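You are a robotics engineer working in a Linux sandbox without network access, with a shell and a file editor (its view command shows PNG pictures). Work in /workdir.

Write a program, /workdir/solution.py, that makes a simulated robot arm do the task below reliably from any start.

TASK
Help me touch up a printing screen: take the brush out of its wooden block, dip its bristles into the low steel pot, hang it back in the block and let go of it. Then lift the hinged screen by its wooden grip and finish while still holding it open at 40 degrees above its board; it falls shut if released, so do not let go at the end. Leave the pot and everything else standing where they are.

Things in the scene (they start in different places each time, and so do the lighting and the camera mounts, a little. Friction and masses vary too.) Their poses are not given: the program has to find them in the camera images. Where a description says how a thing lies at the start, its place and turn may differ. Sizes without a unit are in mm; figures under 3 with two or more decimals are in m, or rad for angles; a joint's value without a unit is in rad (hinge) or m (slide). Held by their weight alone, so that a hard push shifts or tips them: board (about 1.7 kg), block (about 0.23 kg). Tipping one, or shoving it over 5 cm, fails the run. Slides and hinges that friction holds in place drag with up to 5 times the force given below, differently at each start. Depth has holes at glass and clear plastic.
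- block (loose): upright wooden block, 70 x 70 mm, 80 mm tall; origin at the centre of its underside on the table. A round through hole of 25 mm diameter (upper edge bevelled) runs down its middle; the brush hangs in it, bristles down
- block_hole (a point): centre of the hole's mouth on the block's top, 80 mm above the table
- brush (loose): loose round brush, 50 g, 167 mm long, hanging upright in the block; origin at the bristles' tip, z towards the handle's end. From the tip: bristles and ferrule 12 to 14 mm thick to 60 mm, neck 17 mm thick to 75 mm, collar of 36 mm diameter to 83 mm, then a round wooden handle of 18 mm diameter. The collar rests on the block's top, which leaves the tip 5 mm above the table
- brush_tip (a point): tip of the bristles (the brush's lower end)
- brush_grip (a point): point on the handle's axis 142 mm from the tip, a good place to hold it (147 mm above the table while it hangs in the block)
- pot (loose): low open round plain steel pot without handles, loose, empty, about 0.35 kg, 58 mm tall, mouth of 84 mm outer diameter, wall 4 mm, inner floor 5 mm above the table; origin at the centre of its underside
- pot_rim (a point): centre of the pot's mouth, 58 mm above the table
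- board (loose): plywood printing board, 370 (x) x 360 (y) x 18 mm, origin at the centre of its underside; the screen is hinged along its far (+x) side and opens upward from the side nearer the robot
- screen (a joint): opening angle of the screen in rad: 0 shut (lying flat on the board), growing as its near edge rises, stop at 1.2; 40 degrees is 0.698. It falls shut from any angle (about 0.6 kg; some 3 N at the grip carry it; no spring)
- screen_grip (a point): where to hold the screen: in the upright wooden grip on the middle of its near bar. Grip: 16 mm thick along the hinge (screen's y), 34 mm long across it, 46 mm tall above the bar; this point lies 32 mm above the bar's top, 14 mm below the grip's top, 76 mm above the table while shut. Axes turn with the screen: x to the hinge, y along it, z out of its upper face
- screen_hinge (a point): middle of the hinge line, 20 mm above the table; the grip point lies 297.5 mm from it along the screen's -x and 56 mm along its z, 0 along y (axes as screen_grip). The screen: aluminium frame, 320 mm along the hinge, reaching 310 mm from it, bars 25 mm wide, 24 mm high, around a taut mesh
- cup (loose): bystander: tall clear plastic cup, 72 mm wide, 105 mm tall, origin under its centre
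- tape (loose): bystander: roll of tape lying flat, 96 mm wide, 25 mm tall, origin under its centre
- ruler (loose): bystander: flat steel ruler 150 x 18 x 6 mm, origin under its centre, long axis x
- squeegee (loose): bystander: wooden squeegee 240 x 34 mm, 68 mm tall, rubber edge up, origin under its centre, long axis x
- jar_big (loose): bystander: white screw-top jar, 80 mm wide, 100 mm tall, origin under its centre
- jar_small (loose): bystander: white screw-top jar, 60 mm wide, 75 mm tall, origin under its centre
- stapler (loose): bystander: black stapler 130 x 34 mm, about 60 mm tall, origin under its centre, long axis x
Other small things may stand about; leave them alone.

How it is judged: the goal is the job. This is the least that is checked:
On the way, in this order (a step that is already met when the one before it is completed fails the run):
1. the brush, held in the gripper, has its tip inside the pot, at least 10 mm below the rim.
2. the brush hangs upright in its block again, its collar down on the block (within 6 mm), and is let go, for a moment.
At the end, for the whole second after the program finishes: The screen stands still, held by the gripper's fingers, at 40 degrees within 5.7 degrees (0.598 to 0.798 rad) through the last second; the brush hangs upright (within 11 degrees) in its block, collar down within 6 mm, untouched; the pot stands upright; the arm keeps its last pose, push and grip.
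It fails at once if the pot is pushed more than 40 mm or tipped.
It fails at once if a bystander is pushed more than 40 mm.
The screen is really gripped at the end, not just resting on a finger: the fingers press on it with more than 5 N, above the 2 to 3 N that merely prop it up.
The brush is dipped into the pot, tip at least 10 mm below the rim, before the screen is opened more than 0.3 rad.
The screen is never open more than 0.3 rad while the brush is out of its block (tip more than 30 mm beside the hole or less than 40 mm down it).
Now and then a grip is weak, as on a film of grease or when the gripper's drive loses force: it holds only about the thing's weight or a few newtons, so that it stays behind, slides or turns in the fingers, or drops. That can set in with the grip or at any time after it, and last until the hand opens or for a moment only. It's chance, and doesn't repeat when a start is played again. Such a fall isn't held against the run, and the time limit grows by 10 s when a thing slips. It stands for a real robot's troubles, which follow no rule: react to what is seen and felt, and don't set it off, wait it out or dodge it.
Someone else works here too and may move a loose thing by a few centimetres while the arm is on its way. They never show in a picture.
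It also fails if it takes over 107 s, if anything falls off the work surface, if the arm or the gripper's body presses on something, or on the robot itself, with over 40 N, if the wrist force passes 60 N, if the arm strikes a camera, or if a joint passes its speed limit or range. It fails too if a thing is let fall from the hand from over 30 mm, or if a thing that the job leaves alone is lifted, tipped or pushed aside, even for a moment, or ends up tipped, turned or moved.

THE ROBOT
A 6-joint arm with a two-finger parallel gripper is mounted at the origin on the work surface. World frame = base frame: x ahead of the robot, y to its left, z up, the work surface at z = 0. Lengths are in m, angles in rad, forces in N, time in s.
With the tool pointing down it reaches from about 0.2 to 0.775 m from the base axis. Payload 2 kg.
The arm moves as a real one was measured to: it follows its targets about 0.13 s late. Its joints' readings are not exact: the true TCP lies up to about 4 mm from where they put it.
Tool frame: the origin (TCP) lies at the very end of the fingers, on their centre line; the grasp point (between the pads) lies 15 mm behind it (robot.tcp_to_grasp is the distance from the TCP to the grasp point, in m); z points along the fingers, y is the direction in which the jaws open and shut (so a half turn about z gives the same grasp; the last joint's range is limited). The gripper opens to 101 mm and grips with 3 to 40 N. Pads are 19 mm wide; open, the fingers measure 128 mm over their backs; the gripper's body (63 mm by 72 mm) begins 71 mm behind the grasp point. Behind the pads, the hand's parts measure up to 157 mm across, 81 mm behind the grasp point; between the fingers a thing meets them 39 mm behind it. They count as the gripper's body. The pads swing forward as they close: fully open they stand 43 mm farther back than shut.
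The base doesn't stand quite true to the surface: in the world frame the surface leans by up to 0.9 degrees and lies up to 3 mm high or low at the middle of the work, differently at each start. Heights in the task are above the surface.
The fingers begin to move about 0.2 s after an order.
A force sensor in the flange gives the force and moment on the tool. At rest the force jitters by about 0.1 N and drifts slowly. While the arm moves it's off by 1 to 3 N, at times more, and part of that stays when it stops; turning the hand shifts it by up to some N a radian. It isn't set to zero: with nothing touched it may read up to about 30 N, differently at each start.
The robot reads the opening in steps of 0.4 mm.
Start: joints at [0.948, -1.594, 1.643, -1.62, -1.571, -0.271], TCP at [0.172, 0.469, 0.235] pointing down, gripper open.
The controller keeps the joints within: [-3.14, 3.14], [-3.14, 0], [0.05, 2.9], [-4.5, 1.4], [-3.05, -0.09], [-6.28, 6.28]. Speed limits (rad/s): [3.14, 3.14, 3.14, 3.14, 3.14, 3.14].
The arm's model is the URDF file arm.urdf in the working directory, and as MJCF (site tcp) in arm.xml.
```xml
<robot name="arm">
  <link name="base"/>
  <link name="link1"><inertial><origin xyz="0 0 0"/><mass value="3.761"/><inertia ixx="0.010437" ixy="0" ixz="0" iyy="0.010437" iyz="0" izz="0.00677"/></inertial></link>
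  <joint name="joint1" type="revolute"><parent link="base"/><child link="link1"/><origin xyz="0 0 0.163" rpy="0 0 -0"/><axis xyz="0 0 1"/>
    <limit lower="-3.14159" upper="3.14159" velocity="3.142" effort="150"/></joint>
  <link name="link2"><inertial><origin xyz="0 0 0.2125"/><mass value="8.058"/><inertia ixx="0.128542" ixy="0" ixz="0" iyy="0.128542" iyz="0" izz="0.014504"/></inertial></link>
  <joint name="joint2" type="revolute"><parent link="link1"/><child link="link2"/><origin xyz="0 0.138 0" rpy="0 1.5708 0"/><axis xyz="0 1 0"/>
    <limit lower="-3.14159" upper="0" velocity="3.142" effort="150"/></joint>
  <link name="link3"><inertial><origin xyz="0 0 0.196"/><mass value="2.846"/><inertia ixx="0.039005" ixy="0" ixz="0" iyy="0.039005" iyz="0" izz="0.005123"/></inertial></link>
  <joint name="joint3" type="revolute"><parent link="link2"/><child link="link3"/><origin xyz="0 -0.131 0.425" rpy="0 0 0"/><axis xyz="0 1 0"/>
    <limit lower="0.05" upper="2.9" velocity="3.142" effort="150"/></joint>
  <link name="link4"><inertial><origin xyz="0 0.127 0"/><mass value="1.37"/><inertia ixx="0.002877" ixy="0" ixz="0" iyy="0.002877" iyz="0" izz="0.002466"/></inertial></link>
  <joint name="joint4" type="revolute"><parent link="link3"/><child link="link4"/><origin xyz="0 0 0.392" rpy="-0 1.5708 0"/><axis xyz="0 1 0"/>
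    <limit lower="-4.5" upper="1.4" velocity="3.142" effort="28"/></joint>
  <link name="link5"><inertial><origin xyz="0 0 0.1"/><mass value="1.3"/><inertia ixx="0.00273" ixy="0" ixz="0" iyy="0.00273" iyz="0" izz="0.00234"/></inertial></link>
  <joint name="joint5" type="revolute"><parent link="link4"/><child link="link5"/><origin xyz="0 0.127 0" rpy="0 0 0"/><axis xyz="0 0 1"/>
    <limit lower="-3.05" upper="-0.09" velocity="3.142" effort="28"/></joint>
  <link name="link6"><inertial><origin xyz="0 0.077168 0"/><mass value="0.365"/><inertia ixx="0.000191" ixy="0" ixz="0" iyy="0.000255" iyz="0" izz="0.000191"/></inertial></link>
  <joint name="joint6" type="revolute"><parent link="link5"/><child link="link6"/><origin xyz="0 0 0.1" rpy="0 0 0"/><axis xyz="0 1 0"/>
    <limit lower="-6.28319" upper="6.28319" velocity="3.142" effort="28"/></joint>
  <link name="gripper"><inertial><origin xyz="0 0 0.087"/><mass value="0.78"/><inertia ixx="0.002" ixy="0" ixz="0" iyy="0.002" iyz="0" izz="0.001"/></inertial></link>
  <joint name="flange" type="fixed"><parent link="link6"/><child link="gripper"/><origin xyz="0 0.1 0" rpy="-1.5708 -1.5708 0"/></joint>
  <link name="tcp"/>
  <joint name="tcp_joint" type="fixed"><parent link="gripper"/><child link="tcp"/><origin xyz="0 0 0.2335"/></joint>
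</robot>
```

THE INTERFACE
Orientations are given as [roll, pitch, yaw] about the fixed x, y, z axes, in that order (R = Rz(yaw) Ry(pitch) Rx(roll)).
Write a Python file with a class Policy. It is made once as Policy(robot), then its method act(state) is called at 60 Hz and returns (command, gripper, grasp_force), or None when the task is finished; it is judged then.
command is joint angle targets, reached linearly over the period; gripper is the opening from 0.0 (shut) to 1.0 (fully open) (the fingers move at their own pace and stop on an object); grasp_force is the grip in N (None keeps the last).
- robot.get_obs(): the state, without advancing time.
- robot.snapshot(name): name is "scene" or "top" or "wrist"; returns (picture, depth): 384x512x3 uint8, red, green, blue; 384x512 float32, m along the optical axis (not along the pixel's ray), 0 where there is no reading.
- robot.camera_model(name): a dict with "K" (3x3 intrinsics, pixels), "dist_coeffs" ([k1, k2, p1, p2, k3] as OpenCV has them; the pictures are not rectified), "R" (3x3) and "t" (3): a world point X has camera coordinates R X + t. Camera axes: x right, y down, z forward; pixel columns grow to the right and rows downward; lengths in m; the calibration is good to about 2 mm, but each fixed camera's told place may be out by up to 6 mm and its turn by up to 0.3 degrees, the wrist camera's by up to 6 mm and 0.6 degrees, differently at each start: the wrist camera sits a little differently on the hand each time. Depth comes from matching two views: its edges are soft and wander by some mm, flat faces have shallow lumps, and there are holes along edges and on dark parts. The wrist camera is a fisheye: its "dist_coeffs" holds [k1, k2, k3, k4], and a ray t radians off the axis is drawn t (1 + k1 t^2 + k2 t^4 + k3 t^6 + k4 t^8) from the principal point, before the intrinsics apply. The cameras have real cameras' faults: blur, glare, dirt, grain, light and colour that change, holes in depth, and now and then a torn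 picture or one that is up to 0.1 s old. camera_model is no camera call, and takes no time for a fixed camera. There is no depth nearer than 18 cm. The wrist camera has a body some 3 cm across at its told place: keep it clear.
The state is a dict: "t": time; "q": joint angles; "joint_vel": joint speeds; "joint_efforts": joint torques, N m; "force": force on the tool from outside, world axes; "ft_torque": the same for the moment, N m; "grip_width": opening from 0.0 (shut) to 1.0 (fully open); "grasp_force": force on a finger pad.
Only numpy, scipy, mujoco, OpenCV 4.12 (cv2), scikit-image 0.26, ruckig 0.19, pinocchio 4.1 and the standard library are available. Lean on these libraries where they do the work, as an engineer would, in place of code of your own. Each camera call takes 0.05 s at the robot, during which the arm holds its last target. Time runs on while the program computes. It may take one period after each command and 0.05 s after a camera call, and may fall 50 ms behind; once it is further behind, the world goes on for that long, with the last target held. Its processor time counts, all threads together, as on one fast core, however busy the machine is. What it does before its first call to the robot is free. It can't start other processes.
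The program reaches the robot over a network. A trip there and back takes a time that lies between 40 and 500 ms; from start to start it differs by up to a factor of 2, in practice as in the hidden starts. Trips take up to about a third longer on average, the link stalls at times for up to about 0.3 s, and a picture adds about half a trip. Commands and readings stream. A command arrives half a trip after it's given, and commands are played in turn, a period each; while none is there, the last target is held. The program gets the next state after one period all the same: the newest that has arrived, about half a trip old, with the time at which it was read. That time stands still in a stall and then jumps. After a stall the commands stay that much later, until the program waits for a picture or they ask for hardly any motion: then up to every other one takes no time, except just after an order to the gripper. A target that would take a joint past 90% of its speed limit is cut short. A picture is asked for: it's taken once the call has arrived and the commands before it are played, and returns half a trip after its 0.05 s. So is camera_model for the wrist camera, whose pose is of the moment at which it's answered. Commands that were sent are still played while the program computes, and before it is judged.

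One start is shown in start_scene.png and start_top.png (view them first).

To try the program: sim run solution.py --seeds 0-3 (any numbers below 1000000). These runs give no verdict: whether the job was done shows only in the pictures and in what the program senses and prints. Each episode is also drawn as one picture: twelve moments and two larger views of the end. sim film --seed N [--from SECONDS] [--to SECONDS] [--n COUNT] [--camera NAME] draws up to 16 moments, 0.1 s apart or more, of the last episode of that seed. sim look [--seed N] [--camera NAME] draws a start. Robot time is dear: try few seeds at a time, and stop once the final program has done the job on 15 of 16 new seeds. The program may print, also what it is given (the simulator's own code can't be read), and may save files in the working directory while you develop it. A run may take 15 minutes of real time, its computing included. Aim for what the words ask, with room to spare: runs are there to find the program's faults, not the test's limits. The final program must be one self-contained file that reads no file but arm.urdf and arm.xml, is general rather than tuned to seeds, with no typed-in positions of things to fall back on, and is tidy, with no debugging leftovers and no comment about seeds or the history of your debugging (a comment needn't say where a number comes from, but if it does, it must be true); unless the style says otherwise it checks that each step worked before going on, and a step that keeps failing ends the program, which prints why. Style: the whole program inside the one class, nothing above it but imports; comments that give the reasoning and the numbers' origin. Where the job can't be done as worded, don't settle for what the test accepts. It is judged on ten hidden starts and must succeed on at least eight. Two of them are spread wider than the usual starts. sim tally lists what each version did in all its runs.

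```bash
cd /workdir; ls -la; cat arm.xml; sim --help; nproc
```

View /workdir/start_scene.png

View /workdir/start_top.png

```text
total 576
drwxr-xr-x  3 agent agent   4096 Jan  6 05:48 .
drwxr-xr-x 23 root  root    4096 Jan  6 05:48 ..
-rw-r--r--  1 agent agent   2854 Jan  1  1970 arm.urdf
-rw-r--r--  1 agent agent   1909 Jan  1  1970 arm.xml
drwxr-xr-x  2 agent agent   4096 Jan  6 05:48 pics
-rw-r--r--  1 agent agent 375407 Jan  1  1970 start_scene.png
-rw-r--r--  1 agent agent 191027 Jan  1  1970 start_top.png
<mujoco model="arm">
  <compiler angle="radian" eulerseq="XYZ"/>
  <worldbody>
    <body name="link1" pos="0 0 0.163" euler="0 0 -0">
      <joint name="joint1" axis="0 0 1" range="-3.14159 3.14159" armature="2.91"/>
      <inertial pos="0 0 0" mass="3.761" fullinertia="0.010437 0.010437 0.00677 0 0 0"/>
      <body name="link2" pos="0 0.138 0" euler="0 1.5708 0">
        <joint name="joint2" axis="0 1 0" range="-3.14159 0" armature="2.91"/>
        <inertial pos="0 0 0.2125" mass="8.058" fullinertia="0.128542 0.128542 0.014504 0 0 0"/>
        <body name="link3" pos="0 -0.131 0.425" euler="0 0 0">
          <joint name="joint3" axis="0 1 0" range="0.05 2.9" armature="2.58"/>
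          <inertial pos="0 0 0.196" mass="2.846" fullinertia="0.039005 0.039005 0.005123 0 0 0"/>
          <body name="link4" pos="0 0 0.392" euler="-0 1.5708 0">
            <joint name="joint4" axis="0 1 0" range="-4.5 1.4" armature="0.302"/>
            <inertial pos="0 0.127 0" mass="1.37" fullinertia="0.002877 0.002877 0.002466 0 0 0"/>
            <body name="link5" pos="0 0.127 0" euler="0 0 0">
              <joint name="joint5" axis="0 0 1" range="-3.05 -0.09" armature="0.297"/>
              <inertial pos="0 0 0.1" mass="1.3" fullinertia="0.00273 0.00273 0.00234 0 0 0"/>
              <body name="link6" pos="0 0 0.1" euler="0 0 0">
                <joint name="joint6" axis="0 1 0" range="-6.28319 6.28319" armature="0.292"/>
                <inertial pos="0 0.077168 0" mass="0.365" fullinertia="0.000191 0.000255 0.000191 0 0 0"/>
                <body name="gripper" pos="0 0.1 0" euler="-1.5708 -1.5708 0">
                  <inertial pos="0 0 0.087" mass="0.78" diaginertia="0.002 0.002 0.001"/>
                  <site name="tcp" pos="0 0 0.2335"/>
                </body>
              </body>
            </body>
          </body>
        </body>
      </body>
    </body>
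  </worldbody>
</mujoco>usage: sim [-h] {run,look,film,tally} ...

positional arguments:
  {run,look,film,tally}

options:
  -h, --help            show this help message and exit
4
```

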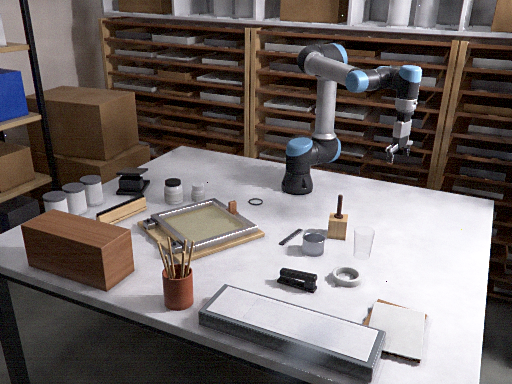

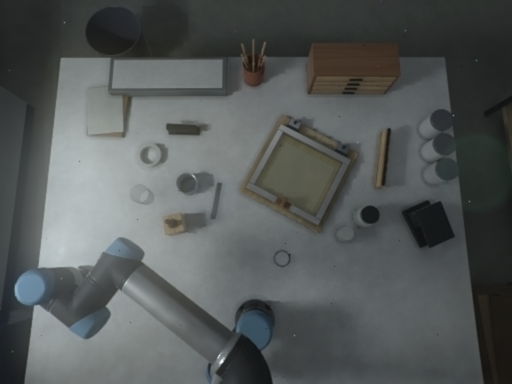

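```bash
cd /workdir; for c in run look film tally; do sim $c --help; done; ls pics; python -c "import sys;print(sys.version)"; python -c "import matplotlib"; sim tally
```

```text
usage: sim run [-h] [--seeds SEEDS] [--film] program

positional arguments:
  program

options:
  -h, --help     show this help message and exit
  --seeds SEEDS
  --film
usage: sim look [-h] [--seed SEED] [--camera CAMERA]

options:
  -h, --help       show this help message and exit
  --seed SEED
  --camera CAMERA
usage: sim film [-h] [--seed SEED] [--from START] [--to STOP] [--n N]
                [--camera CAMERA]

options:
  -h, --help       show this help message and exit
  --seed SEED
  --from START
  --to STOP
  --n N
  --camera CAMERA
usage: sim tally [-h] [program]

positional arguments:
  program

options:
  -h, --help  show this help message and exit
3.13.15 (main, Aug  5 2026, 12:25:43) [GCC 15.3.0]
no runs yet
Traceback (most recent call last):
  File "<string>", line 1, in <module>
    import matplotlib
ModuleNotFoundError: No module named 'matplotlib'
```

```bash
cd /workdir; for s in 0 1 2 3 4 5 6 7 8 9 10 11; do sim look --seed $s --camera top; done; sim look --seed 0 --camera wrist; ls pics
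```

```text
picture: /workdir/pics/look_1.png
picture: /workdir/pics/look_2.png
picture: /workdir/pics/look_3.png
picture: /workdir/pics/look_4.png
picture: /workdir/pics/look_5.png
picture: /workdir/pics/look_6.png
picture: /workdir/pics/look_7.png
picture: /workdir/pics/look_8.png
picture: /workdir/pics/look_9.png
picture: /workdir/pics/look_10.png
picture: /workdir/pics/look_11.png
picture: /workdir/pics/look_12.png
picture: /workdir/pics/look_13.png
look_1.png
look_10.png
look_11.png
look_12.png
look_13.png
look_2.png
look_3.png
look_4.png
look_5.png
look_6.png
look_7.png
look_8.png
look_9.png
```

```bash
cd /workdir; python -c "
import cv2,numpy as np
I=[cv2.imread(f'pics/look_{i}.png') for i in range(1,13)]
print(I[0].shape)
cv2.imwrite('m.png',np.vstack([np.hstack(I[i*4:i*4+4]) for i in range(3)]))"
```

View /workdir/m.png

View /workdir/pics/look_13.png

```text
(384, 512, 3)
```

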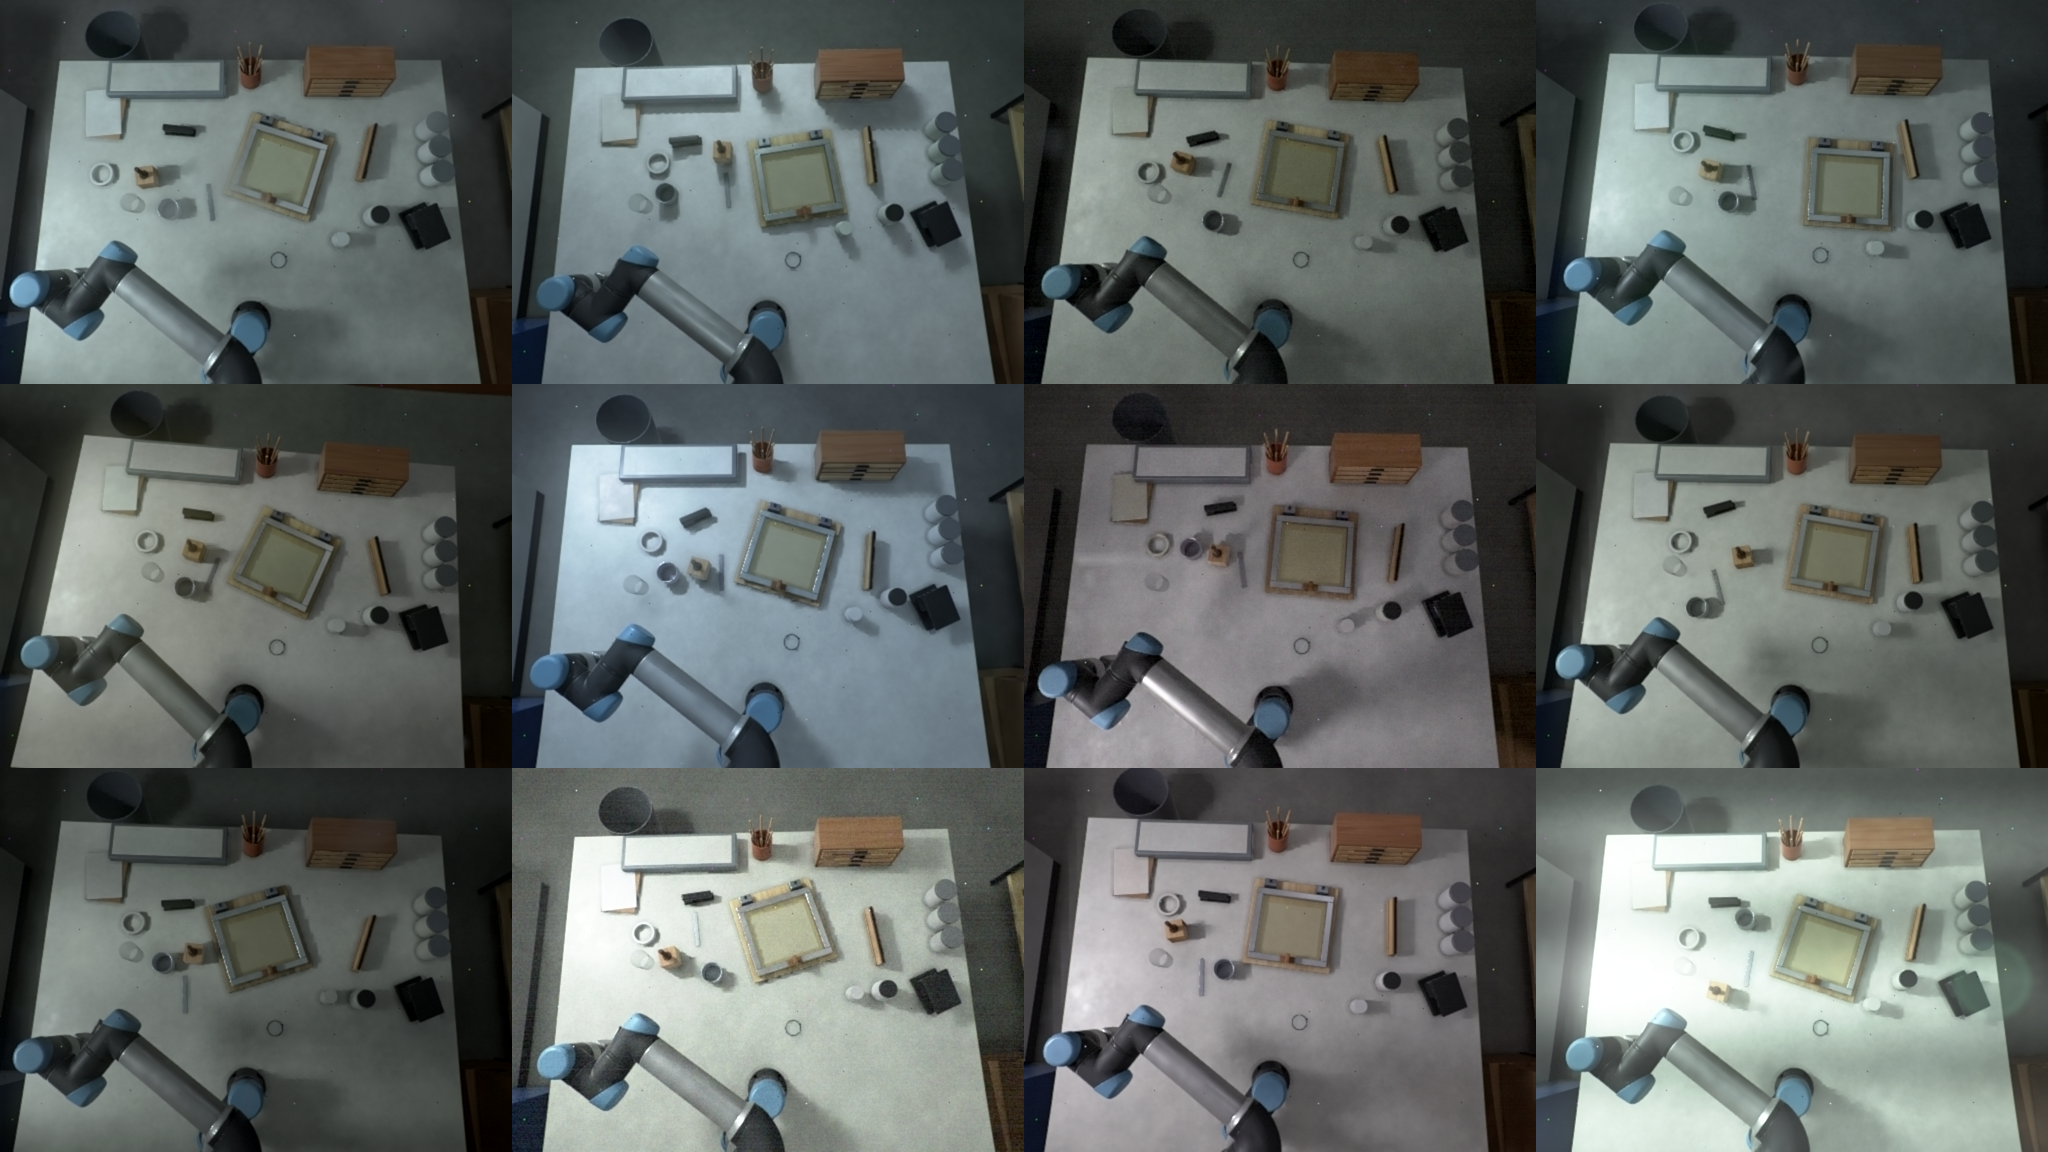

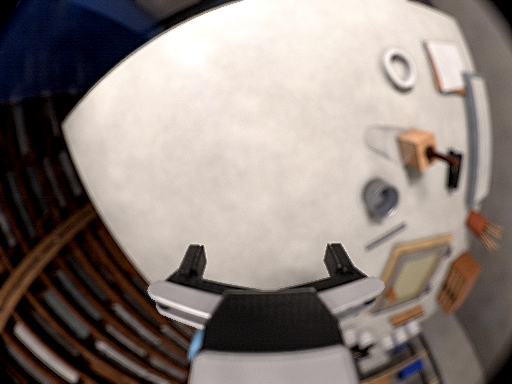

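```bash
cd /workdir; mkdir -p data; cat > probe.py <<'E'
import numpy as np, pickle, time, os
class Policy:
    def __init__(s, robot):
        s.r=robot; s.n=0
    def act(s, st):
        s.n+=1
        if s.n==1:
            print(st, [a for a in dir(s.r) if not a.startswith('_')], s.r.tcp_to_grasp)
            d={'st':st}
            for c in ('top','scene','wrist'):
                d[c]=(s.r.snapshot(c), s.r.camera_model(c)); print(c, s.r.get_obs()['t'])
            d['top2']=s.r.snapshot('top')
            f='data/p_%d.pkl'%time.time_ns(); print(f)
            pickle.dump(d,open(f,'wb'))
        if s.n>3: return None
        return st['q'],1.0,None
E
time sim run probe.py --seeds 0-7; ls data
```

```text
seed 0: ran (3.16 s)
  peaks (forces smoothed over 0.04 s; joint_speed as a share of its limit): {'wrist_N': 0.02, 'joint_speed': 0.0}
  printed:
    {'t': 0.0, 'q': array([ 0.947676, -1.593912,  1.643448, -1.620288, -1.5708  , -0.271368]), 'joint_vel': array([ 0.00082209, -0.00065153, -0.00198551, -0.00048479, -0.00166483,
            0.000128  ]), 'joint_efforts': array([-7.67798835e-03, -2.16743346e+01, -2.24964493e+01, -2.38874657e+00,
           -1.99548580e-02,  1.79965289e-03]), 'force': array([ 3.0049045 ,  5.29843753, -8.84445509]), 'ft_torque': array([ 0.1314062 , -0.17041538, -0.056965  ]), 'grasp_force': 0.0, 'grip_width': 0.9985119047619048} ['IKError', 'camera_model', 'get_obs', 'snapshot', 'tcp_to_grasp'] 0.015
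    top 0.25
    scene 0.6333
    wrist 1.2167
    data/p_1799215266199236425.pkl
seed 1: ran (2.93 s)
  peaks (forces smoothed over 0.04 s; joint_speed as a share of its limit): {'wrist_N': 0.03, 'joint_speed': 0.0}
  printed:
    {'t': 0.0, 'q': array([ 0.9477  , -1.593888,  1.6434  , -1.620324, -1.570788, -0.271284]), 'joint_vel': array([-0.00038174,  0.00023427, -0.0015444 , -0.00040184,  0.00221195,
            0.00177095]), 'joint_efforts': array([-3.37334804e-01, -2.10686168e+01, -2.25314266e+01, -2.41292496e+00,
           -2.28309765e-02,  4.15116286e-03]), 'force': array([ 0.65724498, -5.39124169, -2.28983823]), 'ft_torque': array([-0.05348483,  0.02290631, -0.06176152]), 'grasp_force': 0.0, 'grip_width': 0.9985119047619048} ['IKError', 'camera_model', 'get_obs', 'snapshot', 'tcp_to_grasp'] 0.015
    top 0.225
    scene 0.5583
    wrist 1.0833
    data/p_1799215266100425724.pkl
seed 2: ran (2.88 s)
  peaks (forces smoothed over 0.04 s; joint_speed as a share of its limit): {'wrist_N': 0.02, 'joint_speed': 0.0}
  printed:
    {'t': 0.0, 'q': array([ 0.947748, -1.593888,  1.643424, -1.620288, -1.570824, -0.27126 ]), 'joint_vel': array([-0.00053544, -0.0007717 ,  0.00163456,  0.00060039,  0.00113676,
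           -0.00146162]), 'joint_efforts': array([ 7.18277194e-02, -2.18253111e+01, -2.24866207e+01, -2.38284386e+00,
           -1.75250456e-02, -3.20752863e-03]), 'force': array([-0.22893339, -1.77478701, -7.68057847]), 'ft_torque': array([ 0.06666831,  0.10385061, -0.02533775]), 'grasp_force': 0.0, 'grip_width': 0.9985119047619048} ['IKError', 'camera_model', 'get_obs', 'snapshot', 'tcp_to_grasp'] 0.015
    top 0.2667
    scene 0.5667
    wrist 1.05
    data/p_1799215266285140084.pkl
seed 3: ran (3.45 s)
  peaks (forces smoothed over 0.04 s; joint_speed as a share of its limit): {'wrist_N': 0.04, 'joint_speed': 0.0}
  printed:
    {'t': 0.0, 'q': array([ 0.947712, -1.593888,  1.6434  , -1.6203  , -1.570752, -0.271296]), 'joint_vel': array([-0.00079378,  0.00096871,  0.00063879,  0.00083579, -0.00019727,
           -0.00082255]), 'joint_efforts': array([ 3.91779084e-01, -2.19246497e+01, -2.24799273e+01, -2.37369134e+00,
            7.45590808e-03, -6.42134910e-04]), 'force': array([2.6042882 , 0.21948236, 0.69235863]), 'ft_torque': array([ 0.0039981 , -0.03591373, -0.01417867]), 'grasp_force': 0.0, 'grip_width': 0.9985119047619048} ['IKError', 'camera_model', 'get_obs', 'snapshot', 'tcp_to_grasp'] 0.015
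    top 0.3
    scene 0.7167
    wrist 1.4167
    data/p_1799215266461340806.pkl
seed 4: ran (3.88 s)
  peaks (forces smoothed over 0.04 s; joint_speed as a share of its limit): {'wrist_N': 0.02, 'joint_speed': 0.0}
  printed:
    {'t': 0.0, 'q': array([ 0.947712, -1.593888,  1.643412, -1.620276, -1.570788, -0.271308]), 'joint_vel': array([ 6.11219095e-05,  7.11623261e-04, -8.60065217e-04, -4.50933410e-04,
           -1.30208055e-03,  1.39475321e-04]), 'joint_efforts': array([-2.42265958e-01, -2.11045083e+01, -2.25342549e+01, -2.41098731e+00,
           -2.42576444e-02, -2.45213175e-03]), 'force': array([-6.74227203, -0.77309534, -1.91919486]), 'ft_torque': array([-0.00114559,  0.2094428 , -0.07305679]), 'grasp_force': 0.0, 'grip_width': 0.9985119047619048} ['IKError', 'camera_model', 'get_obs', 'snapshot', 'tcp_to_grasp'] 0.015
    top 0.3833
    scene 0.8667
    wrist 1.725
    data/p_1799215274488583912.pkl
seed 5: ran (3.93 s)
  peaks (forces smoothed over 0.04 s; joint_speed as a share of its limit): {'wrist_N': 0.03, 'joint_speed': 0.0}
  printed:
    {'t': 0.0, 'q': array([ 0.947724, -1.593912,  1.643412, -1.620348, -1.570776, -0.271344]), 'joint_vel': array([ 0.00063351,  0.00192914, -0.0011009 , -0.00144859,  0.00036   ,
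            0.00026275]), 'joint_efforts': array([-5.42316131e-03, -2.18484824e+01, -2.24907955e+01, -2.37858465e+00,
           -2.93789843e-02,  2.08958558e-03]), 'force': array([ 1.01403263, -6.15982577, -1.27618045]), 'ft_torque': array([-0.37101441, -0.11426628,  0.25146489]), 'grasp_force': 0.0, 'grip_width': 0.9985119047619048} ['IKError', 'camera_model', 'get_obs', 'snapshot', 'tcp_to_grasp'] 0.015
    top 0.4583
    scene 0.9583
    wrist 1.775
    data/p_1799215274690657788.pkl
seed 6: ran (3.88 s)
  peaks (forces smoothed over 0.04 s; joint_speed as a share of its limit): {'wrist_N': 0.03, 'joint_speed': 0.0}
  printed:
    {'t': 0.0, 'q': array([ 0.947676, -1.593924,  1.643412, -1.620312, -1.570836, -0.27126 ]), 'joint_vel': array([-1.05144422e-03,  1.69498970e-03,  7.83292241e-05, -9.85688666e-04,
           -9.60367484e-04,  9.66249240e-04]), 'joint_efforts': array([-2.93344412e-01, -2.12371404e+01, -2.25248386e+01, -2.40167525e+00,
           -2.42852345e-02,  1.95524869e-03]), 'force': array([-2.56882624,  7.20228262,  0.76230986]), 'ft_torque': array([0.18807932, 0.05755238, 0.05656169]), 'grasp_force': 0.0, 'grip_width': 0.9985119047619048} ['IKError', 'camera_model', 'get_obs', 'snapshot', 'tcp_to_grasp'] 0.015
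    top 0.3667
    scene 0.8417
    wrist 1.775
    data/p_1799215275155163202.pkl
seed 7: ran (3.28 s)
  peaks (forces smoothed over 0.04 s; joint_speed as a share of its limit): {'wrist_N': 0.02, 'joint_speed': 0.0}
  printed:
    {'t': 0.0, 'q': array([ 0.947688, -1.593888,  1.6434  , -1.62036 , -1.570788, -0.271332]), 'joint_vel': array([-0.00103662, -0.00012593, -0.00036934,  0.00076093,  0.00061979,
           -0.00102159]), 'joint_efforts': array([ 1.90375470e-01, -2.19893023e+01, -2.24800908e+01, -2.36613338e+00,
           -1.64518071e-02, -6.20003829e-03]), 'force': array([ 1.54351596, -5.02988887,  0.50023037]), 'ft_torque': array([-0.10545208, -0.0348039 , -0.00074551]), 'grasp_force': 0.0, 'grip_width': 0.9985119047619048} ['IKError', 'camera_model', 'get_obs', 'snapshot', 'tcp_to_grasp'] 0.015
    top 0.2667
    scene 0.675
    wrist 1.2583
    data/p_1799215274642830330.pkl
seed 0 drawn, picture: /workdir/pics/film_8_0.png
seed 1 drawn, picture: /workdir/pics/film_8_1.png
seed 2 drawn, picture: /workdir/pics/film_8_2.png
seed 3 drawn, picture: /workdir/pics/film_8_3.png
seed 4 drawn, picture: /workdir/pics/film_8_4.png
seed 5 drawn, picture: /workdir/pics/film_8_5.png
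seed 6 drawn, picture: /workdir/pics/film_8_6.png
seed 7 drawn, picture: /workdir/pics/film_8_7.png
8 run
p_1799215266100425724.pkl
p_1799215266199236425.pkl
p_1799215266285140084.pkl
p_1799215266461340806.pkl
p_1799215274488583912.pkl
p_1799215274642830330.pkl
p_1799215274690657788.pkl
p_1799215275155163202.pkl

real	0m21.645s
user	0m0.032s
sys	0m0.019s
```

```bash
cd /workdir/data; mv p_1799215266199236425.pkl s0.pkl; mv p_1799215266100425724.pkl s1.pkl; mv p_1799215266285140084.pkl s2.pkl; mv p_1799215266461340806.pkl s3.pkl; mv p_1799215274488583912.pkl s4.pkl; mv p_1799215274690657788.pkl s5.pkl; mv p_1799215275155163202.pkl s6.pkl; mv p_1799215274642830330.pkl s7.pkl; cd ..
cat > an.py <<'E'
import numpy as np,pickle,cv2,mujoco
np.set_printoptions(precision=4,suppress=True,linewidth=150)
m=mujoco.MjModel.from_xml_path('arm.xml');dd=mujoco.MjData(m)
def fk(q):
    dd.qpos[:]=q;mujoco.mj_kinematics(m,dd);return dd.site_xpos[0].copy(),dd.site_xmat[0].reshape(3,3).copy()
def cloud(dep,c,fish):
    u,v=np.meshgrid(np.arange(512.),np.arange(384.));p=np.stack([u,v],-1).reshape(-1,1,2)
    f=cv2.fisheye.undistortPoints if fish else cv2.undistortPoints
    n=f(p,np.array(c['K']),np.array(c['dist_coeffs'])).reshape(384,512,2)
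    X=np.dstack([n*dep[...,None],dep]);return (X-c['t'])@np.array(c['R'])
if __name__=='__main__':
  rows=[]
  for s in range(8):
    d=pickle.load(open(f'data/s{s}.pkl','rb'))
    p,R=fk(d['st']['q'])
    row=[]
    for n in('top','scene','wrist'):
        (im,dep),c=d[n];Rc=np.array(c['R']);C=-Rc.T@c['t']
        if s<2:print(n,np.array(c['K']).ravel(),c['dist_coeffs'],C,Rc[2],list(c))
        if n=='wrist':print(R.T@(C-p),(R.T@Rc.T).ravel())
        X=cloud(dep,c,n=='wrist');z=cv2.applyColorMap(np.clip((X[...,2]+.02)/.14*255,0,255).astype('uint8'),cv2.COLORMAP_TURBO);z[dep==0]=0
        row.append(np.vstack([im[...,::-1],z]))
    rows.append(np.hstack(row))
  print(p,R)
  cv2.imwrite('m.png',np.vstack(rows[:2]))
E
python an.py
```

View /workdir/m.png

```text
top [340.704   0.    255.5     0.    340.704 191.5     0.      0.      1.   ] [-0.05  0.06  0.    0.    0.  ] [ 0.2439 -0.0271  1.3671] [ 0.1889  0.0055 -0.982 ] ['K', 'dist_coeffs', 'R', 't']
scene [488.     0.   255.58   0.   488.   200.78   0.     0.     1.  ] [0.0198 0.     0.     0.     0.    ] [2.0241 0.7224 0.9329] [-0.8167 -0.3801 -0.4341] ['K', 'dist_coeffs', 'R', 't']
wrist [198.1568   0.     257.852    0.     198.272  208.1464   0.       0.       1.    ] [-0.0238  0.0027 -0.0012 -0.0003] [0.2019 0.563  0.4084] [-0.1481 -0.4021 -0.9035] ['K', 'dist_coeffs', 'R', 't']
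[ 0.0981 -0.0044 -0.1735] [-0.0001 -0.9035 -0.4285  1.      0.0002 -0.0005  0.0005 -0.4285  0.9035]
top [340.704   0.    255.5     0.    340.704 191.5     0.      0.      1.   ] [-0.05  0.06  0.    0.    0.  ] [ 0.2433 -0.004   1.3884] [ 0.1841  0.0003 -0.9829] ['K', 'dist_coeffs', 'R', 't']
scene [488.     0.   255.58   0.   488.   200.78   0.     0.     1.  ] [0.0198 0.     0.     0.     0.    ] [2.0376 0.7094 0.8661] [-0.8311 -0.3742 -0.4113] ['K', 'dist_coeffs', 'R', 't']
wrist [198.1568   0.     257.852    0.     198.272  208.1464   0.       0.       1.    ] [-0.0238  0.0027 -0.0012 -0.0003] [0.2019 0.563  0.4084] [-0.1481 -0.4021 -0.9035] ['K', 'dist_coeffs', 'R', 't']
[ 0.0981 -0.0044 -0.1735] [-0.     -0.9035 -0.4286  1.      0.0002 -0.0005  0.0005 -0.4286  0.9035]
[ 0.0981 -0.0044 -0.1735] [-0.     -0.9035 -0.4285  1.      0.0002 -0.0005  0.0006 -0.4285  0.9035]
[ 0.0981 -0.0044 -0.1735] [-0.     -0.9035 -0.4285  1.      0.0002 -0.0005  0.0005 -0.4285  0.9035]
[ 0.0981 -0.0044 -0.1735] [-0.0001 -0.9035 -0.4285  1.      0.0002 -0.0005  0.0005 -0.4285  0.9035]
[ 0.0981 -0.0044 -0.1734] [-0.0001 -0.9035 -0.4286  1.      0.0001 -0.0005  0.0005 -0.4286  0.9035]
[ 0.0981 -0.0045 -0.1734] [ 0.     -0.9035 -0.4286  1.      0.0003 -0.0005  0.0006 -0.4286  0.9035]
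[ 0.0981 -0.0045 -0.1734] [-0.0001 -0.9035 -0.4286  1.      0.0002 -0.0005  0.0005 -0.4286  0.9035]
[0.1723 0.4694 0.235 ] [[ 0.3446  0.9388  0.    ]
 [ 0.9388 -0.3446  0.    ]
 [ 0.      0.     -1.    ]]
```

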